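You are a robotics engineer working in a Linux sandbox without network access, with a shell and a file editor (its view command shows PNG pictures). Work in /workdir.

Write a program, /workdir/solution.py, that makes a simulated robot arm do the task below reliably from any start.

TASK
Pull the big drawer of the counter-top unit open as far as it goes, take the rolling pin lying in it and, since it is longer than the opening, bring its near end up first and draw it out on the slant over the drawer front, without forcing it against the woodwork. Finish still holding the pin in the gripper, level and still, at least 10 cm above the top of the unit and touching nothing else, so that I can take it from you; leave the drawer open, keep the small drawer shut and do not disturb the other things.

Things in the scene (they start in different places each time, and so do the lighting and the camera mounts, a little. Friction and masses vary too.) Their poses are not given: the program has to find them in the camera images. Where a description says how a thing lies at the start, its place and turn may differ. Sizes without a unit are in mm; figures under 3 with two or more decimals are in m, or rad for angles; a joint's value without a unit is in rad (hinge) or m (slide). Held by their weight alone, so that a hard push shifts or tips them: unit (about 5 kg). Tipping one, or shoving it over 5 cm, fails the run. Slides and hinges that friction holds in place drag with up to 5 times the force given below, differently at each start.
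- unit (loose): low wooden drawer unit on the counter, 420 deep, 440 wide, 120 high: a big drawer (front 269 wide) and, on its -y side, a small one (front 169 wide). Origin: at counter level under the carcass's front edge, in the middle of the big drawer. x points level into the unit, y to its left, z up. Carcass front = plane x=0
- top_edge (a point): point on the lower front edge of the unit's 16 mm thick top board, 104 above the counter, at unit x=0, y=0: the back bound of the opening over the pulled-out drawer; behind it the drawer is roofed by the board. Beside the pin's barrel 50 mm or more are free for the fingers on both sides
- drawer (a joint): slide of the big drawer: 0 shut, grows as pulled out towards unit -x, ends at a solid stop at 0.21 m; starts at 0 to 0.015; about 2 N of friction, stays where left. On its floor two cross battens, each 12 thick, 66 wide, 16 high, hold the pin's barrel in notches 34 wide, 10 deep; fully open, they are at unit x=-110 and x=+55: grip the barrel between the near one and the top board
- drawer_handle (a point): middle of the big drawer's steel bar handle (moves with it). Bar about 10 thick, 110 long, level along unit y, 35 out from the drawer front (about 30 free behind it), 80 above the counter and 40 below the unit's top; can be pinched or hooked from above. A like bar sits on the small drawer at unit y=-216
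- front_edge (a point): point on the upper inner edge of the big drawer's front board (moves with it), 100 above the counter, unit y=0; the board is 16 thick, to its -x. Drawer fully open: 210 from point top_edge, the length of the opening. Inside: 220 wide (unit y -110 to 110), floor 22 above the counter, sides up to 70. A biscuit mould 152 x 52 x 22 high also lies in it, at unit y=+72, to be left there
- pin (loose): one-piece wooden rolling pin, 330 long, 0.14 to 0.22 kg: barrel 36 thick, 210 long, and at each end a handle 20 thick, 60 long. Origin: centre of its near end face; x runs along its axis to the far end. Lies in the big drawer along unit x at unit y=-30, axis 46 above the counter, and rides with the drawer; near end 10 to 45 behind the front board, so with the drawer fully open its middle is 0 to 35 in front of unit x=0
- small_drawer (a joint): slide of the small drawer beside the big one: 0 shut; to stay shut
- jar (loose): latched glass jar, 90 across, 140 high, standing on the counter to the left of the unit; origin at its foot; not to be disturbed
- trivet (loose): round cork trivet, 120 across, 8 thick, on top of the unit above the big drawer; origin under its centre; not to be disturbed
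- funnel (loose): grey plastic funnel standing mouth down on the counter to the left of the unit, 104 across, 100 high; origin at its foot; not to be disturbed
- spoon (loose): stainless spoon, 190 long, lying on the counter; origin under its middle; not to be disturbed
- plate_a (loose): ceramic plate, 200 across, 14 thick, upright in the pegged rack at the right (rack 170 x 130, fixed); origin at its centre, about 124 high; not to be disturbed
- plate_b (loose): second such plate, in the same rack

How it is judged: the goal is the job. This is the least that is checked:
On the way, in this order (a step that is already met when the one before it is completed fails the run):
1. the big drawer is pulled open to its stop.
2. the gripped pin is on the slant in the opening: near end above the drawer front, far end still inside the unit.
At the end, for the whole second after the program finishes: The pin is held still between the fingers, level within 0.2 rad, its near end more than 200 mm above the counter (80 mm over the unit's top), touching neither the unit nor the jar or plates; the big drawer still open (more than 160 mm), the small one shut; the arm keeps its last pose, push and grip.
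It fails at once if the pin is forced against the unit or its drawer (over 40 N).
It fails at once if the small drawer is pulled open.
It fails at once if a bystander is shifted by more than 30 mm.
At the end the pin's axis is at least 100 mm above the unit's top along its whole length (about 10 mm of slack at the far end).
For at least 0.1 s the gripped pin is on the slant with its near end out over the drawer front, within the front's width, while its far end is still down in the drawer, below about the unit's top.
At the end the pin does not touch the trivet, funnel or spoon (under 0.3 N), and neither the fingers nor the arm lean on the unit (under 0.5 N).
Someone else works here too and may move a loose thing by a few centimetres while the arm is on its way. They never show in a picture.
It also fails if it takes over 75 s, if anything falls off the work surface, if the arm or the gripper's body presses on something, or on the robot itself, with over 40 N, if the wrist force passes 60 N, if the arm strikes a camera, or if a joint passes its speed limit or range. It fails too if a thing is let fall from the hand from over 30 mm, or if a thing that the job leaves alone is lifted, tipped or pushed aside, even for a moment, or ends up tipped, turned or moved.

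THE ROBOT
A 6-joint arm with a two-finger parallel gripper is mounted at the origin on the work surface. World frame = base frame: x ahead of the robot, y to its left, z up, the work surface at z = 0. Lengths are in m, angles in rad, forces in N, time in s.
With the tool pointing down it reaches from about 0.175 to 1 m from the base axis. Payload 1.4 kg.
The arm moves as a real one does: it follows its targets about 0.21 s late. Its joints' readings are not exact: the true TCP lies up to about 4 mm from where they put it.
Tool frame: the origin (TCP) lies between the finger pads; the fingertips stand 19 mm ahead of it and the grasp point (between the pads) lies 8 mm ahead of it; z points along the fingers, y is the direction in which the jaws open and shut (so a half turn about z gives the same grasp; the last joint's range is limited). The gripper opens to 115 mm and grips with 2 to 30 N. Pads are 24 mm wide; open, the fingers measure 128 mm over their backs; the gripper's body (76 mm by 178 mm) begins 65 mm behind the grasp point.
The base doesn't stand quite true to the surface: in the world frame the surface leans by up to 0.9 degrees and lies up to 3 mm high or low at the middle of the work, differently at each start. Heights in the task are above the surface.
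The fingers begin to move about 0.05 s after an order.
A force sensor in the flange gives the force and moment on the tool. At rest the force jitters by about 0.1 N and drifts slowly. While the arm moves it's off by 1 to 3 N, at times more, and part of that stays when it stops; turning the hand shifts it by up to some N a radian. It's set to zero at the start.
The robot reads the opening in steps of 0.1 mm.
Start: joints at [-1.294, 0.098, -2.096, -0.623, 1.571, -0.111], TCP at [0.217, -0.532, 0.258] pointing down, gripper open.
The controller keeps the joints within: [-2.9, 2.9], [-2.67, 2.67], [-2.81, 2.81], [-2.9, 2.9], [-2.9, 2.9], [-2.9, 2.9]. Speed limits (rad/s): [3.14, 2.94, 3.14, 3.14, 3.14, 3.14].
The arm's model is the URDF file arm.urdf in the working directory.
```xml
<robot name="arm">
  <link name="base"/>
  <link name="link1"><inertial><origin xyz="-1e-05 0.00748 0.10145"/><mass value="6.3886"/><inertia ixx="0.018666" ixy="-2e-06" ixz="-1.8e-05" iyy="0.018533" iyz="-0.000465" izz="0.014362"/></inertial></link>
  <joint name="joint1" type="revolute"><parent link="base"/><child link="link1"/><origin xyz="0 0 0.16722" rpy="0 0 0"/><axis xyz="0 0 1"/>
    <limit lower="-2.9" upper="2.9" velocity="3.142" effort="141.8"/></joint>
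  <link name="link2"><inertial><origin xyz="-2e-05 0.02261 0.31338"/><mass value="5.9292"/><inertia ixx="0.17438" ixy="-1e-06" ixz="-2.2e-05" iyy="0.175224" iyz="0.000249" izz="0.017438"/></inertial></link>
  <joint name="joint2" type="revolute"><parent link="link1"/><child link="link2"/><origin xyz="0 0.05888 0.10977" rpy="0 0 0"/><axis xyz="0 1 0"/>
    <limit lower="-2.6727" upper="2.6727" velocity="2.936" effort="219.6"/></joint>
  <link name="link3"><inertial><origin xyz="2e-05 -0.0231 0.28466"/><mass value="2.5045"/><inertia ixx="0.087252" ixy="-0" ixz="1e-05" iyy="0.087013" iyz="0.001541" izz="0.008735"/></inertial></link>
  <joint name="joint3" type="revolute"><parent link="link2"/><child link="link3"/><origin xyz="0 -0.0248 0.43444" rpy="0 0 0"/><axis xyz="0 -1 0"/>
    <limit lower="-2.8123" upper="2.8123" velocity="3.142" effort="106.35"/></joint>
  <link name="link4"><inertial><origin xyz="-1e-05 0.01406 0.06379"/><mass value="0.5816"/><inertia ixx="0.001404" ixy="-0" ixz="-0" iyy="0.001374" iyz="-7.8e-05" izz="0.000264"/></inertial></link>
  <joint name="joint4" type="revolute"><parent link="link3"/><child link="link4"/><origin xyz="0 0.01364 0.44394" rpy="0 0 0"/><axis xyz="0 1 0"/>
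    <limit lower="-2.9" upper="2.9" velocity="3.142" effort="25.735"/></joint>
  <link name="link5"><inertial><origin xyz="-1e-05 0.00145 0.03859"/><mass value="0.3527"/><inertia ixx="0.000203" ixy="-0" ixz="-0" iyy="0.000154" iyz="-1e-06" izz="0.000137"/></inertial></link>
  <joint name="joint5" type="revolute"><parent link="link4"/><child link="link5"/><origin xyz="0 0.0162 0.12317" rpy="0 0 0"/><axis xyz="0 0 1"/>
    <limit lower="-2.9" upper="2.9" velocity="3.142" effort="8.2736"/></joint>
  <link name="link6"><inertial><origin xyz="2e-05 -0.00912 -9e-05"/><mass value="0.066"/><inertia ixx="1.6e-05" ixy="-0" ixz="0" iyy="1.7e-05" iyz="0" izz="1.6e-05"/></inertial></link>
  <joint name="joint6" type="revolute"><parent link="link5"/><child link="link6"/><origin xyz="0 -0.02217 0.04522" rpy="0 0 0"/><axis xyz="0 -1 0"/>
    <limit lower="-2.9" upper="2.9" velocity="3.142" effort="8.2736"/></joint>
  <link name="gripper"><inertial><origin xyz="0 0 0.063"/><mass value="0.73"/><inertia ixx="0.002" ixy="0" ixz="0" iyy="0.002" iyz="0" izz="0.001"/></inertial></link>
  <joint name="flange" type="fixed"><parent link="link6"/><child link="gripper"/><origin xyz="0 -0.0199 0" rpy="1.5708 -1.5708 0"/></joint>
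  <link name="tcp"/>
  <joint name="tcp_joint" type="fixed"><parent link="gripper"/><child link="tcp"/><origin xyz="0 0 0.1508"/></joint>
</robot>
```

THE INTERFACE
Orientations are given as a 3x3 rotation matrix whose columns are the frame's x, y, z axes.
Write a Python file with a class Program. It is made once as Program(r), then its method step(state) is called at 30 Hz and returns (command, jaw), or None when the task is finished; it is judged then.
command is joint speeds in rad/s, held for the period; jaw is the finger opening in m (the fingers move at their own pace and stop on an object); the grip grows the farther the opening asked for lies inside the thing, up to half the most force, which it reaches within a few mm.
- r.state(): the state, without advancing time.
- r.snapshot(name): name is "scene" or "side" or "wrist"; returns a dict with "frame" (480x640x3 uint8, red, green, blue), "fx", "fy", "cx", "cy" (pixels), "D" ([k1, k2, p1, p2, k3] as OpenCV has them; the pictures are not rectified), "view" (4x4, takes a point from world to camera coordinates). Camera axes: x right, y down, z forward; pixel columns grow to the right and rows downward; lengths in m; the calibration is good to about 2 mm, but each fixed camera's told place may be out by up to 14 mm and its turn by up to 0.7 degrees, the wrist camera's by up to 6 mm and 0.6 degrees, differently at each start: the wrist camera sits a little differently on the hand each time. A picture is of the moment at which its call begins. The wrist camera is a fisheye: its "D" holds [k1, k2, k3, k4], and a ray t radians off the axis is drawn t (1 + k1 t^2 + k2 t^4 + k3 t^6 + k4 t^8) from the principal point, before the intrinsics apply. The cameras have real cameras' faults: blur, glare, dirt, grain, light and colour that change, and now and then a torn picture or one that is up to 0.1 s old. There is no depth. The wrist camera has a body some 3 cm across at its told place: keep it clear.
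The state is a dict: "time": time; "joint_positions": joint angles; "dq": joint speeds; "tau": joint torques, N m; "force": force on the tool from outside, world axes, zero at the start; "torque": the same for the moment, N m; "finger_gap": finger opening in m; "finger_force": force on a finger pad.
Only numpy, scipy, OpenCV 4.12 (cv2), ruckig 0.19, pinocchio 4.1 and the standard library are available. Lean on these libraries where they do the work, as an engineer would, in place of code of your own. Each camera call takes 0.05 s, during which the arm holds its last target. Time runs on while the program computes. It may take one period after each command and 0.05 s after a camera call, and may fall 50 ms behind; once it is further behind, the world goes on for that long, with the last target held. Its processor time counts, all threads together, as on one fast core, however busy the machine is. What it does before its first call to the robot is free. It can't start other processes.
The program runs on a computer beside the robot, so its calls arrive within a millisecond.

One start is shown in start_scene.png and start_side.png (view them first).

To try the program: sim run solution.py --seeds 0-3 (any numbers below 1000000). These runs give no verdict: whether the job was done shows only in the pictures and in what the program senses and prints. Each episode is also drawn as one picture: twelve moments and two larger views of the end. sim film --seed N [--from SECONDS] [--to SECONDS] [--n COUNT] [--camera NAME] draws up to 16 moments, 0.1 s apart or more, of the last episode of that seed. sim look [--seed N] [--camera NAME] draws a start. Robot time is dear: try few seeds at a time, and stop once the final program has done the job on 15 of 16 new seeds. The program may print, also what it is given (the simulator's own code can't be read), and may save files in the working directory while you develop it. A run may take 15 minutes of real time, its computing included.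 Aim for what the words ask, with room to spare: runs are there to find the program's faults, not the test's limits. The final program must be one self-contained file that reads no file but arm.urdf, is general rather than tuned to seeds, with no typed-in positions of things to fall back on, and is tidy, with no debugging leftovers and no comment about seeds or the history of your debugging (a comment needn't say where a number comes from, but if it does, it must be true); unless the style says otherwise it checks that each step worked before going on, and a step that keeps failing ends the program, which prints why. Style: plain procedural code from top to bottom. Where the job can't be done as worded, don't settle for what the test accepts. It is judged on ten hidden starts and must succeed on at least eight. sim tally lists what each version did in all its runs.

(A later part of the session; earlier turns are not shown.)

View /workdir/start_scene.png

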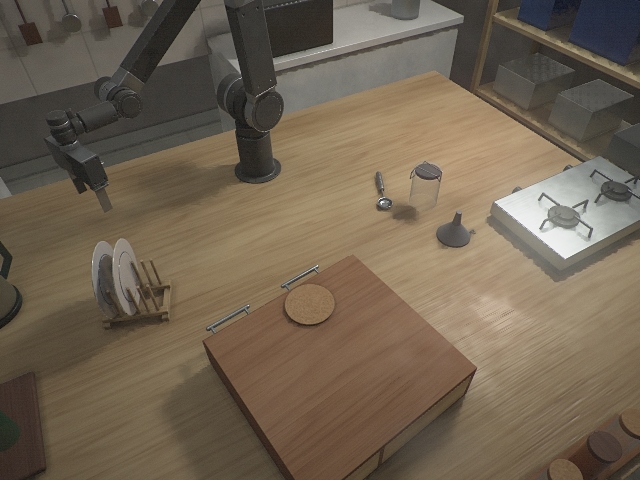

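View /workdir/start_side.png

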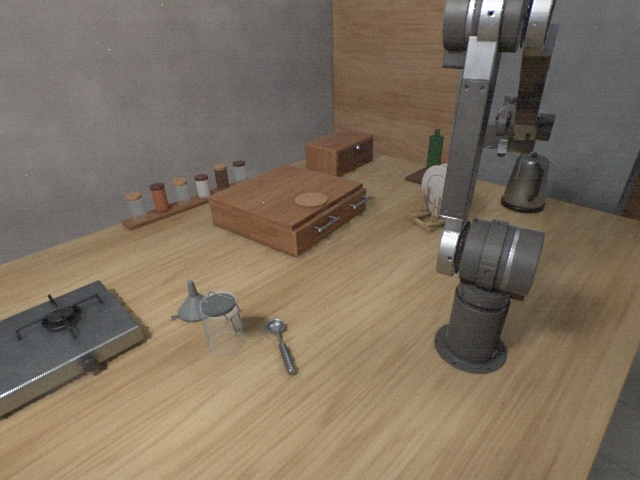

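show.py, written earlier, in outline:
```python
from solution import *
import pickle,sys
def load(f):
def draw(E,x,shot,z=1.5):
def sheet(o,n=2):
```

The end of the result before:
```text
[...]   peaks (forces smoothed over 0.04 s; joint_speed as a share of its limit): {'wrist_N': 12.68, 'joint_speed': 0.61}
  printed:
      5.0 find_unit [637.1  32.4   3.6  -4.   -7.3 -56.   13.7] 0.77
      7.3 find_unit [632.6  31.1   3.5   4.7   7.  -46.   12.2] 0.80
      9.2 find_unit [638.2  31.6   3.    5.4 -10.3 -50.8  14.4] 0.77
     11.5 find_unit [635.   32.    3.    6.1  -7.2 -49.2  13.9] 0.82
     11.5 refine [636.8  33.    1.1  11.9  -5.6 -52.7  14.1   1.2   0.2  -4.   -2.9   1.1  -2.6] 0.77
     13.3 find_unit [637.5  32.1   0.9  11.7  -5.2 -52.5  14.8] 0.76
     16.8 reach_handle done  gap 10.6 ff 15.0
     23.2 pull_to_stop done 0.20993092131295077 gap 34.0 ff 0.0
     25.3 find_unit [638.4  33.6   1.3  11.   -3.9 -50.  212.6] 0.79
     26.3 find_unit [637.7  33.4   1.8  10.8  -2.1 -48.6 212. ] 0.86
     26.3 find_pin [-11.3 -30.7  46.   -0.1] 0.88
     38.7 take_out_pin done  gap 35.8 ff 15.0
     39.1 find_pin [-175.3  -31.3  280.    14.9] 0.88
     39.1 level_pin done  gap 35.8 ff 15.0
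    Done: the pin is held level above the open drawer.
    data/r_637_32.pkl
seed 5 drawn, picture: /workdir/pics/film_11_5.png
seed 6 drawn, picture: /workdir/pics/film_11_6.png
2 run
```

```bash
cd /workdir; cat > an.py <<'E'
from show import *
import glob
def knock(L):
    T=L['tr'];t1=L['take_out_pin'][1];S=T[(T[:,0]>t1-7.2)&(T[:,0]<t1)]
    A=np.array([np.r_[tcp_pose(r[1:7])[2,[0,2]],1] for r in S]);R=S[:,10:13]-A@np.linalg.lstsq(A,S[:,10:13],rcond=None)[0]
    P=T[(T[:,0]>L['pull_to_stop'][0]+1)&(T[:,0]<L['pull_to_stop'][1])]
    G=T[(T[:,0]>t1-10.8)&(T[:,0]<t1-7.7)];H=T[(T[:,0]>L['reach_handle'][1]-2.2)&(T[:,0]<L['reach_handle'][1])]
    pk=lambda G:np.linalg.norm(G[:,10:13]-G[0,10:13],axis=1).max()/.16
    return 'way-out torque resid %.3f Nm | drag %.1f stop %.1f N | bar pinch %.1f N pin grip %.1f N'%(np.linalg.norm(R,axis=1).max(),2*np.median(P[:,14]),2*P[:,14].max(),pk(H),pk(G))
def fingers(L):
    x=L['fits'][-1][2];s=L['shots'][2];V=pose(x[CAM_PLACE],x[CAM_TURN])@s.view@s.tcp
    Yy,Zz=np.meshgrid(np.arange(-.08,.08,.0002),np.arange(.03,-.01,-.0002))
    uv=project(s,apply(V,np.dstack([0*Yy+.012,Yy,Zz]))).reshape(*Yy.shape,2).astype(np.float32)
    I=cv2.remap(s.image,uv,None,cv2.INTER_CUBIC)[...,::-1];I=np.clip(I*190/np.percentile(I,80),0,255).astype(np.uint8).copy()
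    for y in(-.0575,.0575):I[:,int((y+.08)/.0002)]=(0,255,0)
    I[55]=(0,255,0);return I
if __name__=='__main__':
    o=[];F=[]
    for f in sys.argv[1:]:
        L=load(f);print(f,knock(L) if 'take_out_pin' in L else '')
        for n,i,x,_ in L['fits']:
            if n=='find_pin':o.append(draw(np.r_[UNIT_EDGES,PIN_EDGES],x,L['shots'][i])[:540,280:760])
        F.append(fingers(L))
    sheet(F,2);import os;os.rename('m.png','f.png');sheet(o,4)
E
python3 an.py data/r_*; python3 -c "
from show import *
for f in ('data/r_682_172.pkl','data/r_637_32.pkl'):
  L=load(f);t=L['pull_to_stop'];trace(L,t[0]+.3,t[1]-1,6);print()"
```

View /workdir/m.png

```bash
cd /workdir; sim run dbg.py --seeds 7-10
```

```text
data/r_637_32.pkl way-out torque resid 0.044 Nm | drag 3.3 stop 9.9 N | bar pinch 2.3 N pin grip 1.5 N
data/r_682_172.pkl way-out torque resid 0.061 Nm | drag 3.3 stop 9.3 N | bar pinch 2.0 N pin grip 0.5 N
17.23 [-52.6  -1.9  79. ] [-52.1  -1.6  80.3] [0. 0. 0.] [0. 0. 0.] 14.0 0.0
17.43 [-52.8  -1.9  78.9] [-54.   -1.6  80.3] [0.2 0.2 0. ] [0.1 0.  0. ] 14.0 0.0
17.63 [-55.5  -2.   78.1] [-64.6  -1.6  80.3] [ 4.   0.9 -2.5] [ 1.3 -6.7  0.2] 14.1 1.9
17.83 [-66.8  -2.   78.2] [-80.3  -1.5  80.2] [ 3.9  1.2 -5.2] [ 1.2 -5.9  0.1] 14.1 1.8
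18.03 [-81.5  -2.   78.8] [-96.1  -1.5  80. ] [ 4.3  0.7 -2.8] [-0.4 -6.4  0. ] 14.1 1.8
18.23 [-96.9  -1.9  78.9] [-112.    -1.5   79.8] [ 3.6 -0.5 -3.5] [-1.2 -6.4 -0. ] 14.1 1.8
18.43 [-112.6   -1.9   78.8] [-127.9   -1.5   79.7] [ 4.9 -0.6 -2.9] [-2.  -6.5  0. ] 14.1 1.8
18.63 [-128.4   -1.9   78.8] [-143.8   -1.5   79.6] [ 3.3 -1.4 -3. ] [-3.1 -6.1  0. ] 14.1 1.8
18.83 [-144.2   -1.8   78.7] [-159.7   -1.4   79.6] [ 3.7 -1.6 -2. ] [-3.8 -6.4  0.1] 14.1 1.8
19.03 [-160.1   -1.8   78.7] [-175.5   -1.4   79.5] [ 4.1 -1.4 -1.5] [-4.3 -6.5 -0. ] 14.1 1.8
19.23 [-176.    -1.8   78.7] [-191.4   -1.4   79.5] [ 4.7 -2.1 -1.3] [-4.8 -6.4  0. ] 14.1 1.8
19.43 [-192.    -1.7   78.6] [-207.3   -1.5   79.5] [ 4.6 -3.  -0.5] [-5.2 -6.7 -0.3] 14.1 1.8
19.63 [-207.9   -1.7   78.6] [-223.2   -1.5   79.5] [ 4.5 -1.1 -1.7] [-4.5 -6.8 -0. ] 14.1 1.8
19.83 [-223.9   -1.7   78.6] [-238.9   -1.5   79.5] [ 3.9 -2.2 -1.3] [-4.6 -6.2 -0.1] 14.1 1.8
20.03 [-239.2   -1.7   78.6] [-249.4   -1.5   79.5] [ 4.  -2.5 -0.9] [-3.9 -6.  -0.1] 14.1 1.7
20.23 [-248.9   -1.7   78.6] [-251.4   -1.5   79.5] [ 3.7 -1.5 -2. ] [-3.2 -5.5 -0. ] 14.1 1.6
20.43 [-251.4   -1.7   78.6] [-252.7   -1.5   79.5] [ 3.8 -1.8 -2.3] [-3.5 -5.9 -0.1] 14.1 1.7
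20.63 [-253.1   -1.7   78.6] [-254.3   -1.5   79.4] [ 4.1 -0.9 -1.9] [-2.2 -6.  -0.2] 14.1 1.7
20.83 [-254.9   -1.7   78.6] [-255.9   -1.5   79.4] [ 3.7 -0.8 -1.5] [-1.8 -5.9  0. ] 14.1 1.7
21.03 [-256.5   -1.7   78.6] [-257.5   -1.5   79.4] [ 4.  -0.4 -1.6] [-1.2 -6.  -0.1] 14.1 1.7
21.23 [-258.1   -1.7   78.5] [-259.1   -1.5   79.4] [ 4.6 -0.4 -1.7] [-0.7 -6.5 -0.2] 14.1 1.7
21.43 [-259.7   -1.7   78.5] [-260.7   -1.5   79.4] [ 4.4  0.3 -1.7] [ 0.  -6.2 -0. ] 14.1 1.7
21.63 [-261.3   -1.7   78.5] [-262.3   -1.5   79.4] [ 4.6  0.6 -1.8] [ 0.5 -6.3 -0. ] 14.1 1.7
21.83 [-262.9   -1.7   78.5] [-263.9   -1.5   79.3] [ 5.7  1.4 -2.7] [ 1.4 -8.1  0.2] 14.1 2.3
22.03 [-264.7   -1.9   78.2] [-263.1   -1.5   79.3] [ 0.4  0.1 -0.2] [-0.1 -0.2 -0.2] 21.7 0.0
22.23 [-264.3   -1.6   78.5] [-261.1   -1.5   79.3] [ 0.4  0.9 -0.8] [0.2 0.1 0.1] 33.8 0.0

17.15 [-66.7  -1.2  78.1] [-66.2  -1.1  78.9] [0. 0. 0.] [0. 0. 0.] 14.0 0.0
17.35 [-66.8  -1.2  78.1] [-68.2  -1.1  78.9] [ 0.1  0.  -0.1] [-0.1 -0.  -0. ] 14.0 0.0
17.55 [-69.5  -1.2  77.4] [-78.6  -1.1  78.9] [ 4.7  0.2 -2.9] [ 0.1 -6.8  0.1] 14.1 1.9
17.75 [-80.6  -1.1  77.5] [-94.2  -1.   78.7] [ 4.5 -0.4 -3.7] [-0.4 -6.1 -0. ] 14.1 1.8
17.95 [-95.5  -1.   77.8] [-110.1   -0.9   78.5] [ 3.3 -0.4 -4.7] [-0.6 -5.9 -0.1] 14.1 1.7
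18.15 [-110.7   -0.9   77.9] [-125.9   -0.9   78.3] [ 4.2 -1.1 -4.1] [-0.9 -5.9  0.1] 14.1 1.7
18.35 [-126.    -0.8   78. ] [-141.7   -0.8   78.1] [ 3.4 -1.2 -1.8] [-1.2 -6.   0.1] 14.1 1.8
18.55 [-141.6   -0.7   78.1] [-157.5   -0.7   78.1] [ 4.3 -0.9 -0.5] [-1.4 -6.3 -0.1] 14.1 1.8
18.75 [-157.2   -0.6   78.2] [-173.3   -0.7   78. ] [ 4.1 -0.3  2.1] [-0.8 -6.5 -0. ] 14.1 1.8
18.95 [-173.    -0.6   78.2] [-189.1   -0.6   78.1] [3.4 0.9 4.3] [ 0.9 -6.6 -0. ] 14.1 1.8
19.15 [-189.4   -0.6   77.8] [-205.    -0.6   78.2] [3.  0.3 3.6] [ 1.  -6.7 -0.1] 14.1 1.8
19.35 [-205.3   -0.5   77.8] [-220.8   -0.5   78.3] [3.8 0.7 3.8] [ 1.7 -6.6  0.2] 14.1 1.8
19.55 [-221.3   -0.5   77.8] [-236.6   -0.4   78.4] [4.3 0.8 3.5] [ 1.7 -6.7  0.1] 14.1 1.8
19.75 [-236.8   -0.4   77.9] [-248.4   -0.4   78.5] [3.8 1.1 3.8] [ 1.6 -6.1  0. ] 14.1 1.7
19.95 [-247.9   -0.4   77.9] [-251.4   -0.4   78.6] [3.3 1.4 2.5] [ 1.6 -5.5  0.1] 14.1 1.6
20.15 [-251.2   -0.4   78. ] [-252.5   -0.4   78.7] [3.5 2.2 1.8] [ 2.2 -5.8 -0.1] 14.1 1.6
20.35 [-252.9   -0.4   78. ] [-254.1   -0.3   78.7] [3.1 1.7 1.4] [ 2.4 -5.9  0.1] 14.1 1.6
20.55 [-254.7   -0.4   78. ] [-255.7   -0.3   78.6] [3.1 1.2 0.8] [ 2.5 -5.7  0.2] 14.1 1.6
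20.75 [-256.3   -0.4   78. ] [-257.3   -0.3   78.6] [3.2 1.7 0.2] [ 2.8 -5.8  0.2] 14.1 1.6
20.95 [-257.9   -0.4   78.1] [-258.9   -0.3   78.6] [ 3.4  1.8 -0.5] [ 2.9 -5.8  0.2] 14.1 1.6
21.15 [-259.5   -0.4   78.1] [-260.5   -0.3   78.6] [ 3.4  1.4 -1.1] [ 2.9 -5.8  0.1] 14.1 1.6
21.35 [-261.    -0.3   78.1] [-262.1   -0.3   78.6] [ 3.4  1.7 -1. ] [ 3.1 -5.8  0.2] 14.1 1.6
21.55 [-262.6   -0.3   78.1] [-263.7   -0.3   78.6] [ 3.5  1.7 -1. ] [ 3.1 -5.5  0.1] 14.1 1.6
21.75 [-263.7   -0.6   78.2] [-264.5   -0.3   78.6] [ 3.  -0.2 -1.4] [ 0.6 -4.6  0.1] 14.7 1.3
21.95 [-265.6   -0.6   77.6] [-261.4   -0.3   78.6] [ 0.3  0.6 -0.5] [-0.  -0.  -0.1] 33.1 0.0
22.15 [-262.1   -0.5   78.6] [-261.3   -0.3   78.6] [-0.7 -0.5  0.1] [0.  0.1 0.1] 34.0 0.0
```

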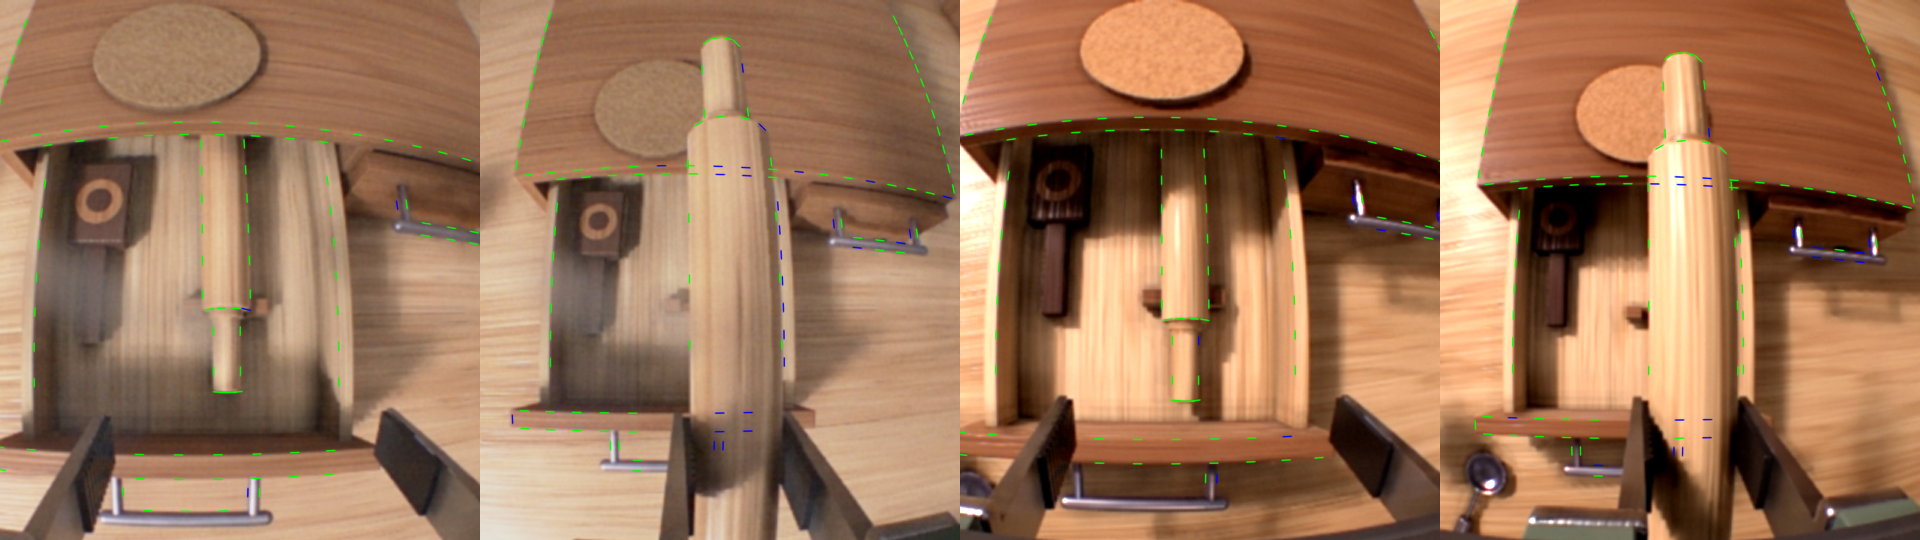

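```text
seed 7: ran (41.2 s, 1.03 s of it while the program computed)
  peaks (forces smoothed over 0.04 s; joint_speed as a share of its limit): {'wrist_N': 12.61, 'joint_speed': 0.61}
  printed:
      5.0 find_unit [ 601.7   86.5    4.    -1.9  -11.4 -104.9    4.5] 0.90
      7.3 find_unit [ 603.2   89.5    2.4    0.3    0.7 -105.6    4.6] 0.81
      9.1 find_unit [ 604.5   89.5    2.3   12.1  -14.7 -103.4    4.1] 0.64
     11.4 find_unit [ 605.5   86.4    4.     0.    -9.1 -103.7    4.4] 0.89
     11.4 refine [ 604.5   87.3    4.    18.7   -9.5 -110.8    4.2   -1.8   -0.3   -1.7   -4.     2.7   -7.8] 0.71
     13.0 find_unit [ 605.    86.1    4.1   18.2   -9.1 -111.     4.6] 0.88
     16.6 reach_handle done  gap 10.6 ff 15.0
     23.0 pull_to_stop done 0.20980169480230448 gap 34.0 ff 0.0
     25.1 find_unit [ 604.7   87.6    3.7   17.6   -8.5 -110.2  210. ] 0.89
     26.0 find_unit [ 604.9   87.8    3.5   16.7   -8.  -110.6  210.2] 0.89
     26.0 find_pin [-16.2 -30.2  46.   -0.1] 0.88
     38.4 take_out_pin done  gap 35.8 ff 15.0
     38.8 find_pin [-176.6  -29.9  280.4    5.4] 0.88
     38.8 level_pin done  gap 35.8 ff 15.0
    Done: the pin is held level above the open drawer.
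    data/r_601_86.pkl
seed 8: ran (41.71 s, 1.27 s of it while the program computed)
  peaks (forces smoothed over 0.04 s; joint_speed as a share of its limit): {'wrist_N': 11.76, 'joint_speed': 0.6}
  printed:
      4.9 find_unit [674.3  39.6   1.3  -4.1  -1.9 112.8  10.5] 0.81
      7.3 find_unit [673.9  41.5   0.7   0.3   4.8 110.1  11. ] 0.76
      9.2 find_unit [677.5  42.4   0.3   2.3 -11.8 111.8  13.2] 0.86
     11.5 find_unit [677.1  41.9   0.8   4.8   4.7 110.1  12.1] 0.84
     11.5 refine [677.2  41.7  -0.6   7.6   0.8 110.   12.9  -2.2   1.   -1.3  -1.    4.8   0.8] 0.79
     13.3 find_unit [678.   41.2  -0.6   7.1   2.  109.1  13.2] 0.93
     16.8 reach_handle done  gap 10.6 ff 15.0
     23.5 pull_to_stop done 0.21024040510996128 gap 34.0 ff 0.0
     25.6 find_unit [676.5  41.8  -0.4   5.3   2.7 111.7 210. ] 0.86
     26.5 find_unit [676.3  41.8  -0.4   4.4   3.5 111.5 209.8] 0.89
     26.5 find_pin [-13.  -29.7  46.   -0.1] 1.00
     38.9 take_out_pin done  gap 35.6 ff 15.0
     39.3 find_pin [-176.1  -29.1  279.9    9.7] 0.92
     39.3 level_pin done  gap 35.6 ff 15.0
    Done: the pin is held level above the open drawer.
    data/r_674_39.pkl
seed 9: ran (41.15 s, 1.08 s of it while the program computed)
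  peaks (forces smoothed over 0.04 s; joint_speed as a share of its limit): {'wrist_N': 11.76, 'joint_speed': 0.6}
  printed:
      4.9 find_unit [650.   12.9  -0.3  -1.4   1.8 109.6  10.7] 0.76
      7.2 find_unit [648.    5.7   1.9  -2.3   7.9 111.2  11. ] 0.72
      9.1 find_unit [650.1   8.4   0.1  -1.4  -8.7 110.5  10.8] 0.64
     11.4 find_unit [644.3   6.4   1.   -4.6   8.  111.   10.5] 0.77
     11.4 refine [647.    9.9  -2.6  -5.2   4.3 106.6  10.8   2.4  -0.   -2.3   4.2   2.6  -2.5] 0.71
     13.0 find_unit [647.2   9.2  -2.7  -5.5   5.4 105.1  11. ] 0.76
     16.5 reach_handle done  gap 10.6 ff 15.0
     23.0 pull_to_stop done 0.21026713351868048 gap 34.0 ff 0.0
     25.0 find_unit [647.2   9.7  -2.3  -4.6   6.3 108.2 211.6] 0.90
     26.0 find_unit [647.1   9.6  -2.1  -3.7   7.1 108.2 211.3] 0.91
     26.0 find_pin [-10.1 -29.9  46.    0.1] 1.00
     38.4 take_out_pin done  gap 35.6 ff 15.0
     38.8 find_pin [-178.2  -29.8  279.8   -8.5] 0.92
     38.8 level_pin done  gap 35.6 ff 15.0
    Done: the pin is held level above the open drawer.
    data/r_649_12.pkl
seed 10: ran (40.48 s, 1.04 s of it while the program computed)
  peaks (forces smoothed over 0.04 s; joint_speed as a share of its limit): {'wrist_N': 12.1, 'joint_speed': 0.61}
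  printed:
      4.7 find_unit [ 620.4 -125.4   -2.3    6.2    8.6 -139.6    7.8] 0.86
      7.0 find_unit [ 621.3 -120.1   -1.6    8.1    5.8 -135.5    5.3] 0.81
      8.9 find_unit [ 622.7 -119.3   -1.    11.1  -13.7 -140.     7.4] 0.86
     11.2 find_unit [ 629.3 -123.1   -0.7    2.1    2.2 -136.1    6.9] 0.76
     11.2 refine [ 624.2 -124.3    0.3   11.1    6.2 -144.4    7.2   -3.1    2.6    3.2    2.7   -3.5   -8.3] 0.71
     13.0 find_unit [ 616.2 -123.7    0.3   11.     6.1 -146.2   -0.9] 0.79
     16.6 reach_handle done  gap 10.6 ff 15.0
     22.2 pull_to_stop done 0.20116224428076163 gap 34.0 ff 0.0
     24.3 find_unit [ 623.9 -123.9    0.2    9.4    6.6 -142.   210.1] 0.91
     25.4 find_unit [ 624.2 -124.     0.1    8.1    6.8 -142.9  210.2] 0.92
     25.4 find_pin [-21.9 -30.2  46.    0. ] 1.00
     37.7 take_out_pin done  gap 35.6 ff 15.0
     38.1 find_pin [-176.1  -30.3  280.1    4.9] 1.00
     38.1 level_pin done  gap 35.6 ff 15.0
    Done: the pin is held level above the open drawer.
    data/r_620_-125.pkl
seed 7 drawn, picture: /workdir/pics/film_15_7.png
seed 8 drawn, picture: /workdir/pics/film_15_8.png
seed 9 drawn, picture: /workdir/pics/film_15_9.png
seed 10 drawn, picture: /workdir/pics/film_15_10.png
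4 run
```

```bash
cd /workdir; python3 an.py data/r_*; cat > t5.py <<'E'
from show import *
import glob,copy
for f in sorted(glob.glob('data/r_*')):
    L=load(f);x=[a[2] for a in L['fits'] if a[0]=='refine'][0];S=L['shots'][1:5]
    prior=x.copy();prior[2:5]=0;prior[11:]=0;K=S[0].matrix.copy();D=S[0].distortion.copy();y=np.r_[x,0,0,0,0];sp=np.r_[ROUGH_SPREAD,.01,3,3,.01]
    def setl(y):
        for s in S:
            s.matrix=K.copy();s.matrix[:2,:2]*=1+y[17];s.matrix[:2,2]+=y[18:20];s.distortion=D+(y[20],0,0,0)
    for it in range(3):
        setl(y);M=[match_edges(UNIT_EDGES,y,s) for s in S]
        def res(y):
            setl(y);r=[(y-np.r_[prior,0,0,0,0])/sp]
            for m in M:
                e=misses(y,m)/.8;r.append(m.weights*np.sign(e)*np.sqrt(np.log1p(e*e)))
            return np.concatenate(r)
        if it==0:c0=(res(y)**2).sum()
        o=least_squares(res,y,x_scale=sp);y=o.x
    k=np.r_[:7,11:17];print(f,x[k]*1000,round(c0));print(f,y[k]*1000,round(2*o.cost),y[17:]*(1000,1,1,1000))
E
python3 t5.py
```

View /workdir/f.png

```text
data/r_601_86.pkl way-out torque resid 0.032 Nm | drag 1.7 stop 10.7 N | bar pinch 1.5 N pin grip 2.4 N
data/r_620_-125.pkl way-out torque resid 0.033 Nm | drag 5.5 stop 11.2 N | bar pinch 4.7 N pin grip 0.5 N
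data/r_637_32.pkl way-out torque resid 0.044 Nm | drag 3.3 stop 9.9 N | bar pinch 2.3 N pin grip 1.5 N
data/r_649_12.pkl way-out torque resid 0.033 Nm | drag 3.2 stop 10.6 N | bar pinch 2.9 N pin grip 2.1 N
data/r_674_39.pkl way-out torque resid 0.030 Nm | drag 5.3 stop 10.9 N | bar pinch 2.3 N pin grip 2.5 N
data/r_682_172.pkl way-out torque resid 0.061 Nm | drag 3.3 stop 9.3 N | bar pinch 2.0 N pin grip 0.5 N
data/r_601_86.pkl [ 604.5   87.3    4.    18.7   -9.5 -110.8    4.2   -1.8   -0.3   -1.7   -4.     2.7   -7.8] 133
data/r_601_86.pkl [ 604.3   87.3    3.9   19.1   -8.2 -110.8    4.2   -2.    -0.4   -0.4   -3.7    3.4   -7.9] 129 [ 6.3 -0.   0.1 -3.7]
data/r_620_-125.pkl [ 624.2 -124.3    0.3   11.1    6.2 -144.4    7.2   -3.1    2.6    3.2    2.7   -3.5   -8.3] 170
data/r_620_-125.pkl [ 625.  -124.5    0.7   10.8   -1.9 -145.     7.3   -3.4    3.2    1.9   -1.3   -0.4   -8.1] 161 [-2.  -0.5 -1.6 -5. ]
data/r_637_32.pkl [636.8  33.    1.1  11.9  -5.6 -52.7  14.1   1.2   0.2  -4.   -2.9   1.1  -2.6] 180
data/r_637_32.pkl [636.7  33.2   1.3  12.7  -2.6 -53.4  14.2   1.    0.5  -3.1  -0.9   0.9  -3.8] 164 [ 5.6  0.3  0.2 -5.4]
data/r_649_12.pkl [647.    9.9  -2.6  -5.2   4.3 106.6  10.8   2.4  -0.   -2.3   4.2   2.6  -2.5] 195
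data/r_649_12.pkl [647.    9.9  -3.   -6.9   4.1 106.6  10.7   2.6   0.3  -1.4  -1.2   0.9  -2.1] 192 [ 4.8  0.2 -1.6 -2.6]
data/r_674_39.pkl [677.2  41.7  -0.6   7.6   0.8 110.   12.9  -2.2   1.   -1.3  -1.    4.8   0.8] 157
data/r_674_39.pkl [677.5  41.8  -0.6   9.6  -1.7 109.   13.   -2.6   1.3  -0.9  -1.2   4.5  -0.1] 152 [ 4.6  0.5 -0.4 -5.7]
data/r_682_172.pkl [680.2 168.4   2.5  12.6  -1.5 -91.9  -0.5   1.8  -5.6   1.1  -1.   -0.    0.9] 167
data/r_682_172.pkl [680.1 168.5   2.4  11.6  -0.4 -91.7  -0.4   2.1  -5.7   1.4  -1.9   0.4   0.9] 166 [-0.3 -0.3 -0.2  1.4]
```

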